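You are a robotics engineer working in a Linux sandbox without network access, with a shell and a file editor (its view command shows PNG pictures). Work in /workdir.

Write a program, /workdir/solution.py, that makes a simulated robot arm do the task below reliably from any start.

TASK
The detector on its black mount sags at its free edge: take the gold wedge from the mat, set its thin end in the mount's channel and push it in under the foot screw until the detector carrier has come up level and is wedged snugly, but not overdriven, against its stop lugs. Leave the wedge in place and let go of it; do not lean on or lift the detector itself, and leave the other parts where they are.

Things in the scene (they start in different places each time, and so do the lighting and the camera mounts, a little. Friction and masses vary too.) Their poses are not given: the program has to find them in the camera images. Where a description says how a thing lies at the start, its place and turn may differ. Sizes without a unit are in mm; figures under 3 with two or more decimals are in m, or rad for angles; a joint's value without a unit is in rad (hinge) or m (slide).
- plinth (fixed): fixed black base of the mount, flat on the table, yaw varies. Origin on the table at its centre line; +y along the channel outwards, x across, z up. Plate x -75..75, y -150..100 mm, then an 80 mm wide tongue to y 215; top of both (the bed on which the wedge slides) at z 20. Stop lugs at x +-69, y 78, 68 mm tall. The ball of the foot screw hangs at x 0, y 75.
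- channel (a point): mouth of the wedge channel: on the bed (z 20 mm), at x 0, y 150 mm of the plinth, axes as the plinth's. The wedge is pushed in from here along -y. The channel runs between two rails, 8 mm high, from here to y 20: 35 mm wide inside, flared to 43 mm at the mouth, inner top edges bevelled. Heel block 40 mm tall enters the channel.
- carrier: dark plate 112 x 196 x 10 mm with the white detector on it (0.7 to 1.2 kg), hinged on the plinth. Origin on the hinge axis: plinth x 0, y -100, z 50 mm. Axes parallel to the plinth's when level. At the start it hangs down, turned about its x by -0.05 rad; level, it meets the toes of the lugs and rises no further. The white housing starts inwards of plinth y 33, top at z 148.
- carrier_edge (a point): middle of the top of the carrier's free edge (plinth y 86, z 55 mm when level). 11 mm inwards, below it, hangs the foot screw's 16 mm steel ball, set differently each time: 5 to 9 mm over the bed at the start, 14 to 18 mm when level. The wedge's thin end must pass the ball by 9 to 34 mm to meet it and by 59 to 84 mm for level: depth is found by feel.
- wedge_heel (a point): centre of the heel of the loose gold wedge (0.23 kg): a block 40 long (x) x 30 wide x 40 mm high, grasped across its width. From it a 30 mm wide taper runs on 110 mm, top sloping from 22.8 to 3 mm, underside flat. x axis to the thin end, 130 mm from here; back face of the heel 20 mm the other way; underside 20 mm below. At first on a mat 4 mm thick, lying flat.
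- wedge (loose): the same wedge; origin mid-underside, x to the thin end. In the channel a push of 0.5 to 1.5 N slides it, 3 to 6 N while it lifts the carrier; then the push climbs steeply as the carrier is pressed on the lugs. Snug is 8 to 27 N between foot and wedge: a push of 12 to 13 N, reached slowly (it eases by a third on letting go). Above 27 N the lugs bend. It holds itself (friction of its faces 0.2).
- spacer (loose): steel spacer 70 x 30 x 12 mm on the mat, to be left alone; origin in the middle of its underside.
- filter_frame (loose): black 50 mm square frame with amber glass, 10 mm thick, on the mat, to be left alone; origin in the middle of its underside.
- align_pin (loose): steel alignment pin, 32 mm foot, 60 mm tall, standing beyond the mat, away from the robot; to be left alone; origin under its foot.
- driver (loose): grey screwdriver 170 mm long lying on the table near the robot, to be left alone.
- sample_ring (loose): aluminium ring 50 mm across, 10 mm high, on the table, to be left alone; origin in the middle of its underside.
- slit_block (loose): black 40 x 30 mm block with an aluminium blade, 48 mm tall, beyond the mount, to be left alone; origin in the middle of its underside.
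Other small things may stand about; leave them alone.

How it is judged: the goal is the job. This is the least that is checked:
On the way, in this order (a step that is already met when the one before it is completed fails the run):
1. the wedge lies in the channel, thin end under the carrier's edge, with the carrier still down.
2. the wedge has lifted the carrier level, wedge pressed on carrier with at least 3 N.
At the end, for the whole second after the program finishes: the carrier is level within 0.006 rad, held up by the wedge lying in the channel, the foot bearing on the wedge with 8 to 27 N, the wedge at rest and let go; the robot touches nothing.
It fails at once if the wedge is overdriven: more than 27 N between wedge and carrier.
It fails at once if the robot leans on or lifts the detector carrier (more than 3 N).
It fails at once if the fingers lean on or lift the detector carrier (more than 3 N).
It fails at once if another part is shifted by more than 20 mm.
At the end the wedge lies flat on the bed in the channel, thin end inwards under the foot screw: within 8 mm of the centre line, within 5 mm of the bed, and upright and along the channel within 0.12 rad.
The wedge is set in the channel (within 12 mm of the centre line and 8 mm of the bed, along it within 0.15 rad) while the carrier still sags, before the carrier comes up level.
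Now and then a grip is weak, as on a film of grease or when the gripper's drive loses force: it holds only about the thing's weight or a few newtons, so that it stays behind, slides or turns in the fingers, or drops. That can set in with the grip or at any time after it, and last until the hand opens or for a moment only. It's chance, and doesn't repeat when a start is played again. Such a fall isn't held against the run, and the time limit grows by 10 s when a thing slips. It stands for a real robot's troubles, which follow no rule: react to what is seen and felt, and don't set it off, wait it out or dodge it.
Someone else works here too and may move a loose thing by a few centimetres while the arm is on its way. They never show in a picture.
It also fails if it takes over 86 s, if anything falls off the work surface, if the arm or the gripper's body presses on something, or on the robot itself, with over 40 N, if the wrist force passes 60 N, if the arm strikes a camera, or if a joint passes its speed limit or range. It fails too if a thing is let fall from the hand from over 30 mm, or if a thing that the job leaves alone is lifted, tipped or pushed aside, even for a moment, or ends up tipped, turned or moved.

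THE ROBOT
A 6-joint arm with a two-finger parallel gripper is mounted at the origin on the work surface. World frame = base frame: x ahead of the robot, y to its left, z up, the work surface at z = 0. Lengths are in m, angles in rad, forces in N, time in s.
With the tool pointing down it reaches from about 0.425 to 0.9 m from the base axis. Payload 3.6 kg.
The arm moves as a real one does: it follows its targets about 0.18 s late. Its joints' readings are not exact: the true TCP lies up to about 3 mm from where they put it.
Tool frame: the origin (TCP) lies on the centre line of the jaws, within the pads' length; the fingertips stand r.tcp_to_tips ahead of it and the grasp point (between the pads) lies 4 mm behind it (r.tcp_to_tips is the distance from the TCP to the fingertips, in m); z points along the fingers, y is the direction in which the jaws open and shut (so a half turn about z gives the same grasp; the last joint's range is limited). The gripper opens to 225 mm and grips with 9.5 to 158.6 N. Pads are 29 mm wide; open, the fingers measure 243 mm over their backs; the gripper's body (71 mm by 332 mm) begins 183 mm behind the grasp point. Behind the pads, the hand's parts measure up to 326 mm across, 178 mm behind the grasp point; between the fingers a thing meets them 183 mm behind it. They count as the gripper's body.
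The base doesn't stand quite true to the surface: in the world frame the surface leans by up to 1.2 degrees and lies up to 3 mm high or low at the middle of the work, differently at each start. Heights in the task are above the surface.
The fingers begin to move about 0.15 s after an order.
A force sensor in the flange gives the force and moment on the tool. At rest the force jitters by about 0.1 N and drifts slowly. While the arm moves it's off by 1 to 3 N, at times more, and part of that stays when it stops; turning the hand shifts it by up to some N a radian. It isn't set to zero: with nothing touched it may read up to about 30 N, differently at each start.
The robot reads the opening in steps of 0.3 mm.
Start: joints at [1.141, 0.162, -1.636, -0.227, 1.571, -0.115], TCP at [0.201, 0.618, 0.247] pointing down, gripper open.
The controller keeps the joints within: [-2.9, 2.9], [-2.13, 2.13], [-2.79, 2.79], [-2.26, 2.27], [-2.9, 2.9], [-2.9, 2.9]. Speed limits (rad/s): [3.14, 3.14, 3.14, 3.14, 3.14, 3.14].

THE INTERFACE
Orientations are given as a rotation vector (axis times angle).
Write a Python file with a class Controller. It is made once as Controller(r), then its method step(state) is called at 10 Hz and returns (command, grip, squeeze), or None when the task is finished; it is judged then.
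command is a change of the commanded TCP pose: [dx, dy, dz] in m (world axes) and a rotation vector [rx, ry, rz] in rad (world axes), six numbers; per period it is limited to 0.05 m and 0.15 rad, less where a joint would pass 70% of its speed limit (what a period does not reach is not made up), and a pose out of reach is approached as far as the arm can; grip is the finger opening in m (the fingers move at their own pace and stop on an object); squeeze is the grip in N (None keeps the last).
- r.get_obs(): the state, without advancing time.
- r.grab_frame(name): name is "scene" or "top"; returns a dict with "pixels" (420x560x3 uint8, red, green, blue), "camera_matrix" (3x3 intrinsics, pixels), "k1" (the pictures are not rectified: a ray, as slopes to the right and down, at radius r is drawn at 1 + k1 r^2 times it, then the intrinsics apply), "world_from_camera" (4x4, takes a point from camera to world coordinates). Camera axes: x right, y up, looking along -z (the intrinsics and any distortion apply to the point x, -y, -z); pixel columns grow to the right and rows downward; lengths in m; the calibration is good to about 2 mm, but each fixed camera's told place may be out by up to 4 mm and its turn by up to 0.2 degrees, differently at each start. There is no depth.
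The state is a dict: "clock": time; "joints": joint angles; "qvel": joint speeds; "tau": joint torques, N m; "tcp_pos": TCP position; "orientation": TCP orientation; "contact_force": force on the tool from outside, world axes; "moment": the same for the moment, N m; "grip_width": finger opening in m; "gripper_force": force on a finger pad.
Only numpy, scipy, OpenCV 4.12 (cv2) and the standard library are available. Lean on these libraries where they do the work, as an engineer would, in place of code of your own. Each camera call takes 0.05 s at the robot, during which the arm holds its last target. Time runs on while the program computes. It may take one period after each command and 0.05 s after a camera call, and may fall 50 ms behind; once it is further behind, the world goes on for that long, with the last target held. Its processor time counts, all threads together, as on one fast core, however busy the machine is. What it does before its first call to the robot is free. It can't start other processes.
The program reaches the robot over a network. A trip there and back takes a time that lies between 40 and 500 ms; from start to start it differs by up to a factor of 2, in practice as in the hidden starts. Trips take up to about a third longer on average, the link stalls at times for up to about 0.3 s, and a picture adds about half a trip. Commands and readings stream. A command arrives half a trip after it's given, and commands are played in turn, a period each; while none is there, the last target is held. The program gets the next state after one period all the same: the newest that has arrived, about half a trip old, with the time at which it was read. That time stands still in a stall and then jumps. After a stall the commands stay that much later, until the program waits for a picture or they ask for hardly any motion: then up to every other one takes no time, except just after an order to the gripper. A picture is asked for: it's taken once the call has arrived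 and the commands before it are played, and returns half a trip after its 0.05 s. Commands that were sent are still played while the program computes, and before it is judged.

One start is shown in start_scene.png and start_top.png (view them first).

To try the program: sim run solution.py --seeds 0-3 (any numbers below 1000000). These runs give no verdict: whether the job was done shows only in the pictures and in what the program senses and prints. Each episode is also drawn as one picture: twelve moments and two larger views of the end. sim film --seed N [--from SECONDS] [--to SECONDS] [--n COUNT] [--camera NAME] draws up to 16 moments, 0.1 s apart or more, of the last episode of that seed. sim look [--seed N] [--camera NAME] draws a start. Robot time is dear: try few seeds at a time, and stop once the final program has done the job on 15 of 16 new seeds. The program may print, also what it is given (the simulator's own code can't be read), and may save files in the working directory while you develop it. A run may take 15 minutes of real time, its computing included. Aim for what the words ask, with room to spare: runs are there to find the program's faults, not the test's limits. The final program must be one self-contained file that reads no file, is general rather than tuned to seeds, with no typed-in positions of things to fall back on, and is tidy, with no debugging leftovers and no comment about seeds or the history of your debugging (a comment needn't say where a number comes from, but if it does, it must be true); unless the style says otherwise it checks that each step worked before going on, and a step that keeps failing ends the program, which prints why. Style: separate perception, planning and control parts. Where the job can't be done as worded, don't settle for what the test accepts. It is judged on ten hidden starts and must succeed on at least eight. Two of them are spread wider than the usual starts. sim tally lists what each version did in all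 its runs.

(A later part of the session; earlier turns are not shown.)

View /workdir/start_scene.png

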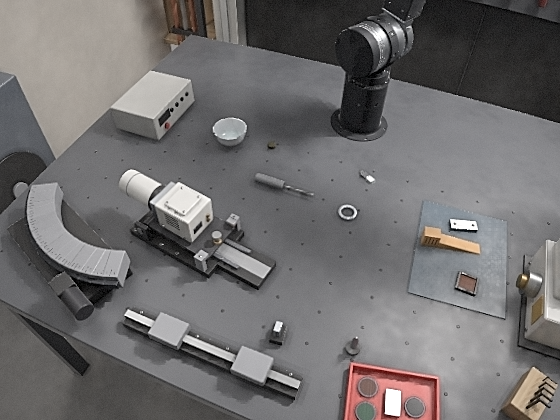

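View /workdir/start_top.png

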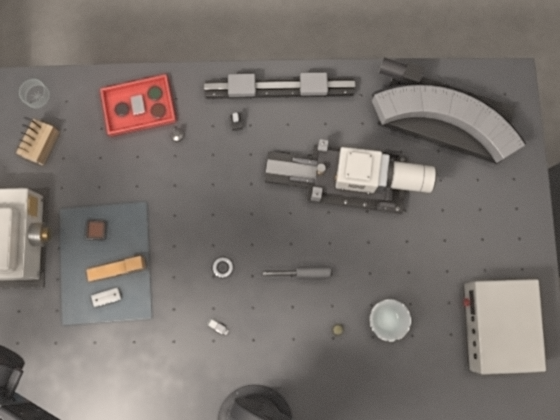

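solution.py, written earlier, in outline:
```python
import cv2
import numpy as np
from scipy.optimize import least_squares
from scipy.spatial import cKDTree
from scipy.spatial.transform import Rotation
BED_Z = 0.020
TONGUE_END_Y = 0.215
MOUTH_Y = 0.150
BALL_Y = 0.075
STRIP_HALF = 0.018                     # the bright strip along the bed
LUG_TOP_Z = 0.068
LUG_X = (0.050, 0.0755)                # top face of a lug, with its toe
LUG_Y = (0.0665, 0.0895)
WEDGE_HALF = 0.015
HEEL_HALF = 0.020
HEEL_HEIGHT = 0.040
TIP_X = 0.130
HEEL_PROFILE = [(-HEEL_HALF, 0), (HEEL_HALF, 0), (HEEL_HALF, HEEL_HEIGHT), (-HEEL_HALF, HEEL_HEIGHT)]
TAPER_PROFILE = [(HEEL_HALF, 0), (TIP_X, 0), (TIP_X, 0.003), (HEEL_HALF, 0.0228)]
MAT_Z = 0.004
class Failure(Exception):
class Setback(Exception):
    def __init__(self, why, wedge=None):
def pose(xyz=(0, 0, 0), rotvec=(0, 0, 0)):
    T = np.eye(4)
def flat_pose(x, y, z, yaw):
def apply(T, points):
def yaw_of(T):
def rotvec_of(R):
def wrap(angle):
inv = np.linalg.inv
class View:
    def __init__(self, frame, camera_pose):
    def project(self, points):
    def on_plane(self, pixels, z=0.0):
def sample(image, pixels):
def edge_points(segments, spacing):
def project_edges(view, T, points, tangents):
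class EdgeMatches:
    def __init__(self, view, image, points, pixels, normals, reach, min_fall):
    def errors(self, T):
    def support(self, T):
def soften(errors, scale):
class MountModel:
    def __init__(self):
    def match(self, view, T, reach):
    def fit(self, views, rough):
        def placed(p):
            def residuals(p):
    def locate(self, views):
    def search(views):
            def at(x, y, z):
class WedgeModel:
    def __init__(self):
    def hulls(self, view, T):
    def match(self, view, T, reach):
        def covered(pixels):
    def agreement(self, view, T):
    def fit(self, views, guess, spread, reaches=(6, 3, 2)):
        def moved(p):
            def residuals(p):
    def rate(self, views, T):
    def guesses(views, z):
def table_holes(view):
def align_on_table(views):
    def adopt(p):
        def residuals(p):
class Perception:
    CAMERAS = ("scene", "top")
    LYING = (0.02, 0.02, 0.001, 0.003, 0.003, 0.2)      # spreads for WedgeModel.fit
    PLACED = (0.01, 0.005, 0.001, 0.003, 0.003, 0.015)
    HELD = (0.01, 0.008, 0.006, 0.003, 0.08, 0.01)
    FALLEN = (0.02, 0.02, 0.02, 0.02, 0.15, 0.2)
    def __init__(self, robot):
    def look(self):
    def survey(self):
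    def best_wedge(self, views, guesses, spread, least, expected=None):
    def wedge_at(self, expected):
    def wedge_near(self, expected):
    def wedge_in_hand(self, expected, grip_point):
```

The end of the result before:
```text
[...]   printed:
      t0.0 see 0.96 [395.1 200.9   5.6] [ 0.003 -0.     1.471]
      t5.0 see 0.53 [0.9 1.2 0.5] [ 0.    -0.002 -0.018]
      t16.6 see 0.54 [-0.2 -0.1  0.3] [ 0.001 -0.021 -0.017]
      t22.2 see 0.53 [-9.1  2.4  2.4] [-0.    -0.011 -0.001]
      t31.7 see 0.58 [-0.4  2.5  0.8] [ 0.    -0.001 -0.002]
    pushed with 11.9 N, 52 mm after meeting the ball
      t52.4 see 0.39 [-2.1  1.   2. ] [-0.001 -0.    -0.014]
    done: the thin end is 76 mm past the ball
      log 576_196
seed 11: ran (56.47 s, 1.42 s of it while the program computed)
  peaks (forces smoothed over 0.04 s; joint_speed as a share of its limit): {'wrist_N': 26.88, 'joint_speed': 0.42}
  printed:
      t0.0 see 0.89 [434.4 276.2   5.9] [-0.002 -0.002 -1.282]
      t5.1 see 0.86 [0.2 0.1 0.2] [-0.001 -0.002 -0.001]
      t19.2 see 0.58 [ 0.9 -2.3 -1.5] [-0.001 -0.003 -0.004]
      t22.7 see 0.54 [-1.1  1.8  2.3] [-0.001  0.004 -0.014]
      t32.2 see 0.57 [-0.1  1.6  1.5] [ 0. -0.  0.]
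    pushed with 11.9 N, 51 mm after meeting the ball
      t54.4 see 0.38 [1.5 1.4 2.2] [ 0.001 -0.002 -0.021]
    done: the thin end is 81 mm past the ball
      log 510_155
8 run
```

```bash
cd /workdir; cat > f.py <<'E'
from solution import *
import pickle,sys,glob
np.set_printoptions(precision=1,suppress=True,linewidth=200)
for fn in sys.argv[1:]:
    log,fr,M,cams=pickle.load(open(fn,'rb'))
    def seg(k): return [l for l in log if k in l['tag']]
    o=[]
    for k in('approach/feel','set_down'):
        s=seg(k);F=np.array([l['load'][0,2] for l in s]);o.append('%s %.0f'%(k,F.max()-F[0]) if len(s) else '')
    s=seg('set_down');X=np.array([apply(inv(M),l['meas'][:3,3]) for l in s])*1e3
    h=[l for l in log if 'see_in' in l['tag'] or l['tag']=='place/move'];h=[l for l in h if l['clock']<s[0]['clock']]
    P=[l for l in log if l['tag'].startswith('push/') and 'mean_load' in l['tag']];z=np.mean([l['load'] for l in P[:3]],0)
    Q=[l for l in log if l['tag'].startswith('push/') and l['clock']>P[2]['clock']]
    m=np.array([(l['load']-z)[1]@M[:3,0]/.33 for l in Q]);f=np.array([(l['load']-z)[0]@M[:3,1] for l in Q]);g=np.array([2*l['gripper_force'] for l in Q])
    print(fn[9:-4],o,'x',X[0,0].round(1),X[:,0].max().round(1),'z',X[:,2].min().round(1),'pad min %.0f'%min(l['gripper_force'] for l in h),'push peak %.1f %.1f %.1f'%(m.max(),f.max(),g.max()),'lift %.1f'%np.median(m[50:70]),'slide %.1f'%np.max(m[15:25]),'min r %.3f'%min(np.hypot(*l['tcp_pos'][:2]) for l in log),np.abs([l['joints'] for l in log]).max(0)[[2,5]].round(2).tolist())
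E
python3 f.py data/run_*.pkl
cat > fault.py <<'E'

_C2=Controller
class Controller(_C2):
    def __init__(s,r):
        super().__init__(r);s.n=0;s.done=0
        if MODE=='moved':
            sv=s.job.survey
            s.job.survey=lambda: sv()@flat_pose(*np.random.default_rng().choice([-1,1],2)*(.025,.025),0,.15)
    def step(s,st):
        out=super().step(st)
        if out is None: return None
        tag=s.log[-1]['tag']
        key={'carry':'place/move','lift':'pick/move','late':'place/move'}.get(MODE)
        if tag==key and st['gripper_force']>30 and not s.done:
            s.n+=1
            if s.n=={'carry':13,'lift':3,'late':DELAY}[MODE]: s.done=1
        if 0<s.done<4: s.done+=1;return out[0],.04,out[2]
        return out
E
for m in "moved 12-13" "carry 14-15" "lift 16"; do set -- $m; (cat solution.py dev.py; echo "MODE='$1';DELAY=30"; cat fault.py) > d_$1.py; sim run d_$1.py --seeds $2; done
```

```text
445_171 ['approach/feel 17', 'set_down 4'] x 0.1 0.7 z 43.3 pad min 60 push peak 11.9 12.1 11.6 lift 3.0 slide 0.6 min r 0.457 [2.49, 1.66]
467_261 ['approach/feel 17', 'set_down 16'] x 0.1 2.0 z 36.3 pad min 60 push peak 12.6 13.1 12.4 lift 3.3 slide 0.6 min r 0.522 [2.33, 1.75]
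470_313 ['approach/feel 17', 'set_down 18'] x 0.1 1.8 z 36.7 pad min 60 push peak 13.3 13.4 13.1 lift 3.1 slide 0.8 min r 0.524 [2.33, 1.77]
499_164 ['approach/feel 25', 'set_down 17'] x 0.2 2.1 z 34.7 pad min 60 push peak 12.4 12.8 12.1 lift 2.8 slide 0.5 min r 0.429 [2.57, 1.53]
510_155 ['approach/feel 23', 'set_down 16'] x 0.1 1.9 z 35.7 pad min 60 push peak 12.1 12.1 12.1 lift 2.6 slide 0.4 min r 0.504 [2.41, 1.48]
515_311 ['approach/feel 18', 'set_down 17'] x 0.3 2.0 z 36.8 pad min 60 push peak 13.2 13.0 12.7 lift 3.2 slide 0.6 min r 0.436 [2.57, 1.31]
528_236 ['approach/feel 22', 'set_down 4'] x 0.2 0.8 z 45.0 pad min 41 push peak 12.5 12.7 12.4 lift 3.3 slide 0.4 min r 0.452 [2.5, 1.38]
548_228 ['approach/feel 19', 'set_down 14'] x 0.1 1.5 z 40.1 pad min 60 push peak 12.4 12.6 12.3 lift 3.8 slide 0.5 min r 0.583 [2.14, 1.57]
576_196 ['approach/feel 31', 'set_down 17'] x 0.3 2.2 z 33.6 pad min 60 push peak 12.2 12.5 11.9 lift 3.6 slide 0.4 min r 0.440 [2.52, 1.8]
580_159 ['approach/feel 26', 'set_down 15'] x 0.2 2.1 z 33.9 pad min 60 push peak 12.5 12.4 11.9 lift 2.9 slide 0.5 min r 0.482 [2.44, 1.83]
636_107 ['approach/feel 22', 'set_down 16'] x 0.2 2.1 z 35.4 pad min 60 push peak 12.5 12.6 12.4 lift 0.6 slide 0.6 min r 0.495 [2.38, 1.44]
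662_197 ['approach/feel 28', 'set_down 16'] x 0.2 2.0 z 33.5 pad min 60 push peak 12.6 12.3 12.3 lift 3.5 slide 0.4 min r 0.461 [2.52, 1.7]
seed 12: ran (58.56 s, 1.35 s of it while the program computed)
  peaks (forces smoothed over 0.04 s; joint_speed as a share of its limit): {'wrist_N': 21.71, 'joint_speed': 0.34}
  printed:
      t0.0 see 0.93 [602.  289.7   5.4] [ 1.000e-03 -1.000e-03 -1.525e+00]
      t5.2 see 0.64 [-28.4 -21.1   0.4] [ 0.001  0.001 -0.148]
    the wedge was moved
      t7.2 see 0.79 [ 0.   1.  -0.2] [ 0.001  0.001 -0.012]
      t20.2 see 0.59 [1.8 3.3 1.2] [ 0.001  0.022 -0.021]
      t24.3 see 0.58 [ 0.2  1.4 -4.1] [ 0.    -0.038 -0.002]
      t34.2 see 0.88 [-0.1  1.9  1. ] [ 0.     0.001 -0.004]
    pushed with 13.3 N, 52 mm after meeting the ball
      t56.6 see 0.34 [-0.   2.3  0.6] [ 0.001 -0.    -0.003]
    done: the thin end is 82 mm past the ball
      log 460_225
seed 13: ran (56.22 s, 1.15 s of it while the program computed)
  peaks (forces smoothed over 0.04 s; joint_speed as a share of its limit): {'wrist_N': 24.84, 'joint_speed': 0.3}
  printed:
      t0.0 see 0.97 [524.7 364.5   5.2] [-0.    -0.002 -1.762]
      t4.5 see 0.98 [28.6 21.3 -0. ] [ 0.001 -0.    -0.153]
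    the wedge was moved
      t6.6 see 0.93 [ 0.1 -1.  -0.1] [ 0.002 -0.     0.01 ]
      t19.2 see 0.65 [ 1.6 -0.   0.7] [ 0.001  0.003 -0.004]
      t23.0 see 0.50 [1.6 1.7 1.6] [-0.     0.005 -0.011]
      t32.6 see 0.72 [-0.9  2.6  1.8] [ 0.001 -0.    -0.008]
    pushed with 12.6 N, 52 mm after meeting the ball
      t54.0 see 0.39 [-1.2  0.9  0.7] [-0.    -0.    -0.003]
    done: the thin end is 84 mm past the ball
      log 526_108
seed 12 drawn, picture: /workdir/pics/film_28_12.png
seed 13 drawn, picture: /workdir/pics/film_28_13.png
2 run
seed 14: ran (72.58 s, 2.48 s of it while the program computed)
  peaks (forces smoothed over 0.04 s; joint_speed as a share of its limit): {'wrist_N': 27.03, 'joint_speed': 0.3}
  printed:
      t0.0 see 1.00 [498.4 147.3   5.3] [-0.    -0.    -0.011]
      t5.4 see 0.60 [ 0.4 -0.1  1.5] [-0.    -0.002  0.004]
      t19.3 see 0.57 [-1.3  5.   1. ] [ 0.    -0.028 -0.022]
    setback at 22.9 s: the wedge has slipped out of the fingers
      t26.0 see 0.93 [563.2 104.6  10. ] [-0.081 -0.159 -1.023]
      t30.3 see 0.84 [-0.3 -0.3 -0.1] [ 0.    -0.     0.002]
      t37.3 see 0.68 [-0.3  2.7 -0. ] [ 0.001 -0.007 -0.007]
      t39.7 see 0.44 [-0.4 -0.2 -5.3] [ 0.    -0.041 -0.005]
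      t50.1 see 0.97 [1.2 1.4 2. ] [ 0.001  0.    -0.006]
    pushed with 12.8 N, 51 mm after meeting the ball
      t70.5 see 0.51 [-4.5  2.1  1.3] [ 0.    -0.001  0.005]
    done: the thin end is 66 mm past the ball
      log 637_164
seed 15: ran (59.14 s, 3.86 s of it while the program computed)
  peaks (forces smoothed over 0.04 s; joint_speed as a share of its limit): {'wrist_N': 18.56, 'joint_speed': 0.39}
  printed:
      t0.0 see 0.99 [304.1 377.2   5.3] [ 0.   -0.   -1.38]
      t4.3 see 0.96 [ 0.2 -0.2 -0.2] [ 0.    -0.     0.003]
      t17.4 see 0.75 [ 1.5  0.8 -1.4] [-0.    -0.012 -0.013]
    setback at 19.8 s: the wedge has slipped out of the fingers
      t22.7 see 0.79 [450.1 298.2   7.1] [-0.11  -0.061 -1.616]
      t26.3 see 0.72 [-0.3 -0.1 -0.4] [-0.    -0.    -0.001]
    setback at 31.8 s: no firm grip across the wedge
      t35.0 see 0.73 [446.5 298.7   8.1] [-0.04   0.016 -1.664]
      t38.9 see 0.67 [0.5 1.1 1. ] [-0.001 -0.001 -0.012]
    setback at 44.7 s: no firm grip across the wedge
      t47.8 see 0.70 [439.3 296.2   9.7] [-0.121 -0.088 -1.489]
      t51.6 see 0.64 [-1.2 -0.1  0.1] [-0.     0.     0.002]
    setback at 57.6 s: no firm grip across the wedge
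    stopped: no success in 4 tries
      log 570_48
seed 14 drawn, picture: /workdir/pics/film_30_14.png
seed 15 drawn, picture: /workdir/pics/film_30_15.png
2 run
seed 16: ran (62.82 s, 1.35 s of it while the program computed)
  peaks (forces smoothed over 0.04 s; joint_speed as a share of its limit): {'wrist_N': 24.48, 'joint_speed': 0.27}
  printed:
      t0.0 see 0.95 [380.3 323.2   5.5] [ 0.    -0.002 -0.967]
      t6.0 see 0.90 [0.6 0.3 0.3] [ 0.     0.    -0.003]
    setback at 17.3 s: the wedge has slipped out of the fingers
      t19.1 see 0.90 [ 0.5 -3.1  0. ] [ 0.001 -0.001 -0.023]
    the wedge was moved
      t20.6 see 0.90 [ 0.2  0.2 -0. ] [ 0.001 -0.001 -0.003]
      t27.6 see 0.67 [0.3 1.3 1.4] [ 0.     0.01  -0.011]
      t32.1 see 0.48 [ 0.7  0.2 -1.5] [-0.     0.007 -0.002]
      t41.6 see 0.61 [-1.7  2.1  1.4] [ 0.001 -0.    -0.003]
    pushed with 12.3 N, 51 mm after meeting the ball
      t60.8 see 0.57 [-0.6  1.7  2.1] [ 0.    -0.002 -0.02 ]
    done: the thin end is 63 mm past the ball
      log 605_242
seed 16 drawn, picture: /workdir/pics/film_31_16.png
1 run
```

```bash
cd /workdir; cat > g.py <<'E'
from solution import *
import pickle,sys
np.set_printoptions(precision=1,suppress=True,linewidth=200)
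log,fr,M,cams=pickle.load(open('data/run_%s.pkl'%sys.argv[1],'rb'));a,b=map(float,sys.argv[2:4]);z=None
for l in log:
    if a<l['clock']<b:
        z=l['load'] if z is None else z;d=(l['load']-z)@M[:3,:3]
        print('%.2f %-34s'%(l['clock'],l['tag']),apply(inv(M),l['target'][:3,3])*1e3,apply(inv(M),l['meas'][:3,3])*1e3,d[0],d[1]*10,'%.1f %.1f'%(l['grip_width']*1e3,l['gripper_force']))
E
python3 g.py 445_171 20 24.3; echo; python3 g.py 528_236 23 27.5; python3 g.py 570_48 30.3 31.9; python3 f.py data/run_{460_225,526_108,637_164,605_242}.pkl
python3 - <<'E'
from solution import *
import pickle
log,fr,M,cams=pickle.load(open('data/run_570_48.pkl','rb'));rows=[]
for k in(0,1):
  r=[]
  for t,c,f in fr[k::2][3:9:2]+fr[k::2][:1]:
    v=View(f,cams[c]);p=v.project(np.array((.45,.26,.02))).astype(int)
    r.append(cv2.warpAffine(f['pixels'][:,:,::-1],np.array([[4,0,220-4*p[0]],[0,4,190-4*p[1]]],float),(440,380),flags=cv2.INTER_CUBIC))
  rows.append(np.hstack(r))
cv2.imwrite('v.png',np.vstack(rows))
E
```

View /workdir/v.png

```text
20.05 place/move                         [  0.4 214.   71.4] [  0.5 226.7  82.9] [0. 0. 0.] [0. 0. 0.] 29.6 60.0
20.14 place/move                         [  0.2 209.8  67.7] [ -1.  225.   81.3] [-1.  -0.6 -1.3] [0.1 2.  0. ] 29.6 60.0
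20.15 place/move                         [  0.  206.8  64.9] [ -1.  224.9  81.2] [-1.2 -0.3 -1.2] [-0.1  1.7  0.1] 29.6 60.0
20.34 place/move                         [ -0.  205.6  63.9] [  0.6 218.4  77. ] [-1.2 -1.5 -1.3] [-1.4  0.3  0. ] 29.6 60.0
20.44 place/move                         [ -0.  205.6  63.3] [  0.3 215.5  74. ] [-0.4 -0.9 -0.4] [-1.2  0.6 -0.3] 29.6 60.0
20.55 place/move                         [ -0.  205.6  61.9] [  0.4 213.2  71.6] [-0.7 -1.3  0.5] [-0.5  0.  -0.1] 29.6 60.0
20.62 place/move                         [ -0.  205.6  59.8] [  0.3 211.   69.4] [-1.1 -1.4 -0.6] [-0.7  0.3 -0. ] 29.6 60.0
20.73 place/move                         [ -0.  205.6  57.2] [  0.1 208.3  66.7] [-0.9 -1.6 -0.6] [-1.1  0.5  0. ] 29.6 60.0
20.85 place/move                         [ -0.  205.6  54.4] [ -0.1 206.5  64.7] [-1.  -1.8 -0.4] [-1.2  0.4  0.1] 29.6 60.0
20.94 place/move                         [ -0.  205.6  51.6] [  0.  206.   63.8] [-0.6 -1.4 -0.3] [-0.9  0.5  0. ] 29.6 60.0
21.03 place/move                         [ -0.  205.6  49. ] [  0.1 205.9  62.5] [-1.  -2.1 -0.8] [-0.8  0.4 -0.1] 29.6 60.0
21.12 place/move                         [ -0.  205.6  46.8] [  0.1 205.8  60.7] [-0.4 -1.8 -0.4] [-0.8  0.5 -0.1] 29.6 60.0
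21.25 place/move                         [ -0.  205.6  45.4] [  0.1 205.8  57.7] [-0.5 -1.  -0.6] [-1.1  0.4  0.3] 29.6 60.0
21.34 place/move                         [ -0.  205.6  44.9] [  0.  205.8  55.2] [-0.8 -1.3 -0.3] [-0.9  0.4 -0.1] 29.6 60.0
21.45 place/settle                       [ -0.  205.6  44.9] [  0.1 205.8  52.3] [-0.7 -1.3 -0.1] [-0.9  0.3 -0.2] 29.6 60.0
21.54 place/settle                       [ -0.  205.6  44.9] [  0.  205.8  50. ] [-0.8 -1.7 -0.5] [-0.8  0.4 -0.1] 29.6 60.0
21.65 place/settle                       [ -0.  205.6  44.9] [  0.  205.8  47.7] [-0.7 -1.6 -0.7] [-0.7  0.3  0.1] 29.6 60.0
21.74 place/settle                       [ -0.  205.6  44.9] [ -0.  205.8  46.4] [-1.  -1.7 -0.2] [-1.   0.3 -0.1] 29.6 60.0
21.82 place/settle                       [ -0.  205.6  44.9] [  0.  205.8  45.8] [-0.3 -1.4 -0.7] [-0.9  0.3  0.1] 29.6 60.0
21.95 place/set_down/feel_down/mean_load [ -0.  205.6  44.9] [  0.1 205.8  45.5] [-0.5 -1.4 -0.6] [-0.7  0.3  0. ] 29.6 60.0
22.05 place/set_down/feel_down/mean_load [ -0.  205.6  44.9] [  0.1 205.8  45.4] [-0.6 -1.6 -0.5] [-0.8  0.3  0. ] 29.6 60.0
22.15 place/set_down/feel_down/advance   [ -0.  205.6  44.4] [  0.1 205.8  45.4] [-0.6 -2.3 -0.3] [-1.6  0.1 -0.1] 29.9 15.0
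22.23 place/set_down/feel_down/advance   [ -0.  205.6  43.9] [  0.  205.7  45.4] [-0.9 -1.5 -0.4] [-1.   0.3 -0.1] 29.9 15.0
22.34 place/set_down/feel_down/advance   [ -0.  205.6  43.4] [  0.  205.8  45.4] [-1.  -1.5  0.1] [-1.5  0.7 -0.1] 29.9 15.0
22.44 place/set_down/feel_down/advance   [ -0.  205.6  42.9] [  0.4 205.7  45.6] [-0.8 -1.5  1.4] [-1.   0.8 -0.1] 29.9 15.0
22.55 place/set_down/feel_down/mean_load [ -0.  205.6  42.9] [  0.7 205.8  45.3] [-0.8 -1.4  3.1] [-1.   0.4  0.1] 29.9 15.0
22.64 place/set_down/feel_down/mean_load [ -0.  205.6  42.9] [  0.5 205.7  44.7] [-0.3 -1.3  2.7] [-0.9 -1.5 -0. ] 29.9 15.0
22.75 place/set_down/feel_down/mean_load [ -0.  205.6  42.9] [  0.3 205.8  44.1] [-0.1 -1.5  2.7] [-1.  -1.3  0.1] 29.9 15.0
22.85 place/set_down/feel_down/mean_load [ -0.  205.6  42.9] [  0.2 205.8  43.6] [-0.1 -1.7  2.9] [-0.9 -1.4 -0. ] 29.9 15.0
22.93 place/set_down/feel_down/mean_load [ -0.  205.6  42.9] [  0.1 205.8  43.5] [-0.3 -1.4  2.9] [-0.9 -1.4  0.1] 29.9 15.0
23.03 place/set_down/grip                [ -0.  205.6  42.9] [  0.1 205.8  43.4] [-0.2 -1.7  3.2] [-1.2 -1.6 -0. ] 29.9 15.0
23.14 place/set_down/grip                [ -0.  205.6  42.9] [  0.1 205.7  43.4] [-0.1 -1.5  2.9] [-1.  -1.9  0. ] 29.9 15.0
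23.24 place/set_down/grip                [ -0.  205.6  42.9] [  0.1 205.8  43.4] [-0.1 -1.8  3.1] [-1.  -1.5 -0.2] 29.9 15.0
23.34 place/set_down/grip                [ -0.  205.6  42.9] [  0.1 205.8  43.4] [ 0.  -1.5  2.9] [-1.  -1.7  0. ] 29.9 15.0
23.44 place/set_down/grip                [ -0.  205.6  42.9] [  0.1 205.8  43.4] [-0.9 -1.5  2.4] [-0.9  0.7 -0. ] 38.2 0.0
23.55 place/set_down/grip                [ -0.  205.6  42.9] [  0.  205.8  43.3] [-1.2 -1.6  2. ] [-0.8  1.2  0.1] 52.1 0.0
23.64 place/move                         [ -0.  205.6  44. ] [  0.  205.8  43.4] [-0.9 -1.5  1.8] [-1.1  0.5 -0. ] 61.8 0.0
23.75 place/move                         [ -0.  205.6  46.9] [  0.1 205.8  43.4] [-0.7 -1.6  1.7] [-0.9  0.4 -0.1] 63.7 0.0
23.84 place/move                         [ -0.  205.6  51.2] [  0.  205.8  43.4] [-0.9 -1.3  1.7] [-1.   0.4 -0. ] 64.0 0.0
23.95 place/move                         [ -0.  205.6  56.3] [  0.1 205.8  43.4] [-0.9 -1.5  1.7] [-1.   0.5  0. ] 64.0 0.0
24.03 place/move                         [ -0.  205.6  61.6] [ -0.1 205.8  43.3] [ 1.8 -1.3  3. ] [-0.9 -2.7 -0.1] 64.0 0.0
24.12 place/move                         [ -0.  205.6  66.7] [ -3.3 205.8  42.6] [ 0.  -2.   0.5] [-0.8 -0.1  0.1] 64.0 0.0
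24.24 place/move                         [ -0.  205.6  70.9] [ -3.9 205.9  47.3] [-0.8 -1.9  0.4] [-0.9  0.3 -0.2] 64.0 0.0

23.05 place/move                         [  2.  211.2  74.3] [  4.8 226.4  83.8] [0. 0. 0.] [0. 0. 0.] 29.6 40.6
23.16 place/move                         [  1.3 205.3  71.1] [  5.3 224.   83.2] [-0.7 -0.3 -0.7] [0.4 0.3 0.1] 29.6 40.6
23.27 place/move                         [  0.7 200.3  68.3] [  6.1 219.3  82.2] [-0.1  0.1 -0.4] [ 0.2  0.4 -0.1] 29.6 40.6
23.35 place/move                         [  0.2 196.7  66.3] [  6.8 214.7  80.9] [ 0.9 -0.9 -0.2] [-0.9 -1.2 -0.1] 29.6 40.6
23.46 place/move                         [  0.  195.3  65.5] [  4.8 209.3  76.7] [-0.2 -0.2 -1. ] [-0.8  0.4 -0.2] 29.6 40.6
23.55 place/move                         [  0.  195.3  65. ] [  3.1 205.2  73.2] [ 0.7 -0.1  0.4] [-0.5  0.5 -0.2] 29.6 40.6
23.67 place/move                         [  0.  195.3  63.6] [  1.7 200.4  69.7] [ 0.8 -0.1 -0.9] [-1.1  0.2 -0.3] 29.6 40.6
23.76 place/move                         [  0.  195.3  61.4] [  1.  197.7  67.8] [ 0.  -0.3 -1.1] [-1.1  0.4 -0. ] 29.6 40.6
23.86 place/move                         [  0.  195.3  58.9] [  0.6 196.2  66.5] [ 0.2 -0.8 -1.1] [-0.9  0.1  0.1] 29.6 40.6
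23.97 place/move                         [  0.  195.3  56. ] [  0.5 195.6  65.4] [ 0.2 -0.6 -0.9] [-0.6  0.  -0.1] 29.6 40.6
24.05 place/move                         [  0.  195.3  53.2] [  0.4 195.5  64.1] [ 0.3 -0.5 -0.3] [-0.5  0.1  0.1] 29.6 40.6
24.15 place/move                         [  0.  195.3  50.6] [  0.3 195.5  62.1] [-0.4 -0.2 -0.9] [-0.6  0.1 -0.1] 29.6 40.6
24.26 place/move                         [  0.  195.3  48.5] [  0.3 195.5  59.6] [ 0.4 -0.3 -0.6] [-0.5 -0.1 -0.1] 29.6 40.6
24.37 place/move                         [  0.  195.3  47.1] [  0.3 195.5  56.8] [ 0.1 -0.7 -0.9] [-0.4 -0.1 -0.2] 29.6 40.6
24.46 place/move                         [  0.  195.3  46.5] [  0.3 195.5  54.4] [ 0.7 -0.5 -0.8] [-0.5  0.1 -0.1] 29.6 40.6
24.55 place/settle                       [  0.  195.3  46.5] [  0.2 195.5  52. ] [ 0.3 -0.3 -1.3] [-0.6  0.2 -0.3] 29.6 40.6
24.66 place/settle                       [  0.  195.3  46.5] [  0.2 195.5  49.7] [ 0.1 -0.7 -0.5] [-0.5 -0.1 -0.1] 29.6 40.6
24.76 place/settle                       [  0.  195.3  46.5] [  0.2 195.5  48.2] [ 0.3 -0.4 -0.4] [-0.4  0.1 -0.2] 29.6 40.6
24.82 place/settle                       [  0.  195.3  46.5] [  0.2 195.5  47.6] [ 0.2 -0.1 -0.9] [-0.4  0.  -0.2] 29.6 40.6
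24.96 place/set_down/feel_down/mean_load [  0.  195.3  46.5] [  0.2 195.5  47.2] [ 0.1 -0.3 -0.3] [-0.5  0.2 -0.1] 29.6 40.6
25.02 place/set_down/feel_down/mean_load [  0.  195.3  46.5] [  0.2 195.5  47.1] [-0.1 -0.2 -0.4] [-0.4 -0.  -0.1] 29.6 40.6
25.15 place/set_down/feel_down/advance   [  0.  195.3  46. ] [  0.2 195.5  47.1] [-0.1 -0.1 -0.6] [-0.2  0.3 -0.2] 29.9 15.0
25.25 place/set_down/feel_down/advance   [  0.  195.3  45.5] [  0.3 195.5  47.1] [ 0.  -0.6 -0.3] [-0.4  0.1  0.1] 29.9 15.0
25.34 place/set_down/feel_down/advance   [  0.  195.3  45. ] [  0.3 195.4  47.1] [ 0.  -0.3  0.6] [-0.4 -0.3 -0.1] 29.9 15.0
25.45 place/set_down/feel_down/advance   [  0.  195.3  44.5] [  0.5 195.3  47.2] [ 0.1 -0.   1. ] [-0.   0.3 -0.1] 29.6 15.0
25.52 place/set_down/feel_down/mean_load [  0.  195.3  44.5] [  0.8 195.2  47.2] [-0.5 -0.4  3.2] [0.5 2.5 0.1] 29.6 15.0
25.67 place/set_down/feel_down/mean_load [  0.  195.3  44.5] [  0.6 195.3  46.4] [ 0.8 -0.4  3.2] [-0.8 -2.1 -0.1] 29.6 15.0
25.77 place/set_down/feel_down/mean_load [  0.  195.3  44.5] [  0.4 195.4  45.8] [ 0.4 -0.9  3.3] [-1.  -1.8  0. ] 29.6 15.0
25.85 place/set_down/feel_down/mean_load [  0.  195.3  44.5] [  0.3 195.4  45.4] [ 0.5 -0.7  2.9] [-1.1 -2.  -0.1] 29.6 15.0
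25.94 place/set_down/feel_down/mean_load [  0.  195.3  44.5] [  0.3 195.5  45.2] [ 0.7 -0.9  2.9] [-1.4 -1.9  0.1] 29.6 15.0
26.06 place/set_down/grip                [  0.  195.3  44.5] [  0.3 195.5  45.1] [ 0.7 -0.9  3.2] [-1.3 -2.  -0.2] 29.6 15.0
26.07 place/set_down/grip                [  0.  195.3  44.5] [  0.3 195.5  45.1] [ 0.6 -0.9  3.1] [-1.3 -2.1 -0. ] 29.6 15.0
26.26 place/set_down/grip                [  0.  195.3  44.5] [  0.2 195.5  45. ] [ 0.9 -0.7  3.2] [-1.2 -2.  -0.1] 29.6 15.0
26.35 place/set_down/grip                [  0.  195.3  44.5] [  0.2 195.5  45. ] [ 0.8 -0.9  3. ] [-1.3 -2.1 -0.2] 29.6 15.0
26.47 place/set_down/grip                [  0.  195.3  44.5] [  0.2 195.5  45. ] [-0.1 -0.5  0.9] [-0.6  0.3 -0.3] 30.7 0.0
26.54 place/set_down/grip                [  0.  195.3  44.5] [  0.2 195.5  45. ] [ 0.3 -1.1  1.7] [-1.1 -0.7 -0. ] 37.9 0.0
26.66 place/set_down/grip                [  0.  195.3  44.5] [  0.2 195.5  45. ] [ 0.1 -0.8  1.1] [-0.8 -0.2 -0.1] 53.2 0.0
26.75 place/move                         [  0.  195.3  45.6] [  0.2 195.5  45. ] [-0.2 -0.3  1.4] [-0.6  0.  -0.1] 62.0 0.0
26.85 place/move                         [  0.  195.3  48.4] [  0.2 195.5  45. ] [ 0.2 -0.3  1.7] [-0.6 -0.2 -0.1] 63.7 0.0
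26.96 place/move                         [  0.  195.3  52.4] [  0.2 195.5  45. ] [-0.  -0.4  1.4] [-0.5  0.1 -0.1] 64.0 0.0
27.05 place/move                         [  0.  195.3  57.2] [  0.2 195.5  45. ] [-0.1 -0.5  1.6] [-0.4  0.1 -0.2] 64.0 0.0
27.16 place/move                         [  0.  195.3  62.3] [  0.2 195.5  45. ] [-0.  -0.5  1.5] [-0.5  0.  -0.1] 64.0 0.0
27.24 place/move                         [  0.  195.3  67.1] [  0.  195.6  44.9] [ 1.6 -0.8  3.9] [-1.7 -2.2  0. ] 64.0 0.0
27.33 place/move                         [  0.  195.3  71.2] [ -2.9 197.3  44.4] [ 0.  -0.1  0.8] [-0.2 -0.2 -0. ] 64.0 0.0
27.46 place/move                         [  0.  195.3  74. ] [ -3.2 197.4  49.3] [ 0.4 -0.9  0.8] [-0.6  0.1 -0. ] 64.0 0.0
30.41 pick/settle                        [-203.3  279.1   24.7] [-202.9  279.1   29.1] [0. 0. 0.] [0. 0. 0.] 64.0 0.2
30.50 pick/settle                        [-203.3  279.1   24.7] [-202.9  279.1   27.5] [-0.4  0.4 -0.6] [ 0.2 -0.3  0.2] 64.0 0.2
30.61 pick/settle                        [-203.3  279.1   24.7] [-202.9  279.    26.2] [ 0.1 -0.1 -0.5] [ 0.2 -0.2 -0.1] 64.0 0.1
30.71 pick/settle                        [-203.3  279.1   24.7] [-202.9  279.    25.6] [-0.3  0.  -0. ] [-0.  -0.1  0.1] 64.0 0.1
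30.80 pick/grip                          [-203.3  279.1   24.7] [-202.9  279.    25.4] [-0.2  0.3 -0.1] [-0.1  0.  -0.2] 64.0 0.1
30.91 pick/grip                          [-203.3  279.1   24.7] [-202.9  279.    25.3] [-0.2  0.4  0. ] [ 0.   0.2 -0.1] 64.0 0.1
30.97 pick/grip                          [-203.3  279.1   24.7] [-202.9  279.    25.3] [-0.1  0.1 -0.2] [-0.1  0.2 -0. ] 64.0 0.1
31.10 pick/grip                          [-203.3  279.1   24.7] [-202.9  279.    25.3] [ 0.1  0.3 -0.1] [ 0.   0.  -0.1] 64.0 0.1
31.19 pick/grip                          [-203.3  279.1   24.7] [-202.8  279.    25.3] [ 0.4  0.8 -0.2] [ 1.  -1.4  0.1] 60.4 0.3
31.31 pick/grip                          [-203.3  279.1   24.7] [-203.1  279.2   25.3] [-0.4  0.1 -0. ] [-0.7  1.3 -0.5] 47.6 60.4
31.41 pick/grip                          [-203.3  279.1   24.7] [-203.2  279.4   25.3] [-0.  -0.2 -0.1] [-1.5  0.3 -0.4] 47.1 59.8
31.46 pick/grip                          [-203.3  279.1   24.7] [-203.2  279.4   25.3] [ 0.1 -0.  -0.1] [-1.7 -0.2 -0.2] 47.1 59.8
31.60 pick/grip                          [-203.3  279.1   24.7] [-203.2  279.4   25.3] [ 0.  -0.  -0.2] [-1.7 -0.2 -0. ] 47.1 59.8
31.71 pick/grip                          [-203.3  279.1   24.7] [-203.2  279.4   25.3] [-0.  -0.1 -0.2] [-0.5  0.7 -0.1] 51.8 0.1
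31.81 find_again/move                    [-203.3  279.1   26.9] [-203.3  279.4   25.2] [-0.2  0.3 -0.2] [-0.2  0.8 -0.3] 61.8 0.0
31.89 find_again/move                    [-203.3  279.1   32.5] [-203.3  279.5   25.3] [-0.2  0.2 -0.1] [-0.2  0.8 -0.2] 63.7 0.0
460_225 ['approach/feel 19', 'set_down 17'] x 0.1 1.4 z 36.3 pad min 60 push peak 13.4 13.8 13.3 lift 2.8 slide 0.5 min r 0.383 [2.69, 2.18]
526_108 ['approach/feel 21', 'set_down 15'] x 0.1 1.9 z 34.4 pad min 60 push peak 13.0 12.7 12.8 lift 3.2 slide 0.5 min r 0.561 [2.23, 1.41]
637_164 ['approach/feel 24', 'set_down 16'] x 0.3 1.8 z 36.3 pad min 0 push peak 12.8 13.1 12.6 lift 3.5 slide 0.5 min r 0.504 [2.35, 1.44]
605_242 ['approach/feel 22', 'set_down 16'] x 0.1 2.0 z 35.3 pad min 60 push peak 12.3 12.9 12.2 lift 3.5 slide 0.5 min r 0.489 [2.43, 1.65]
```

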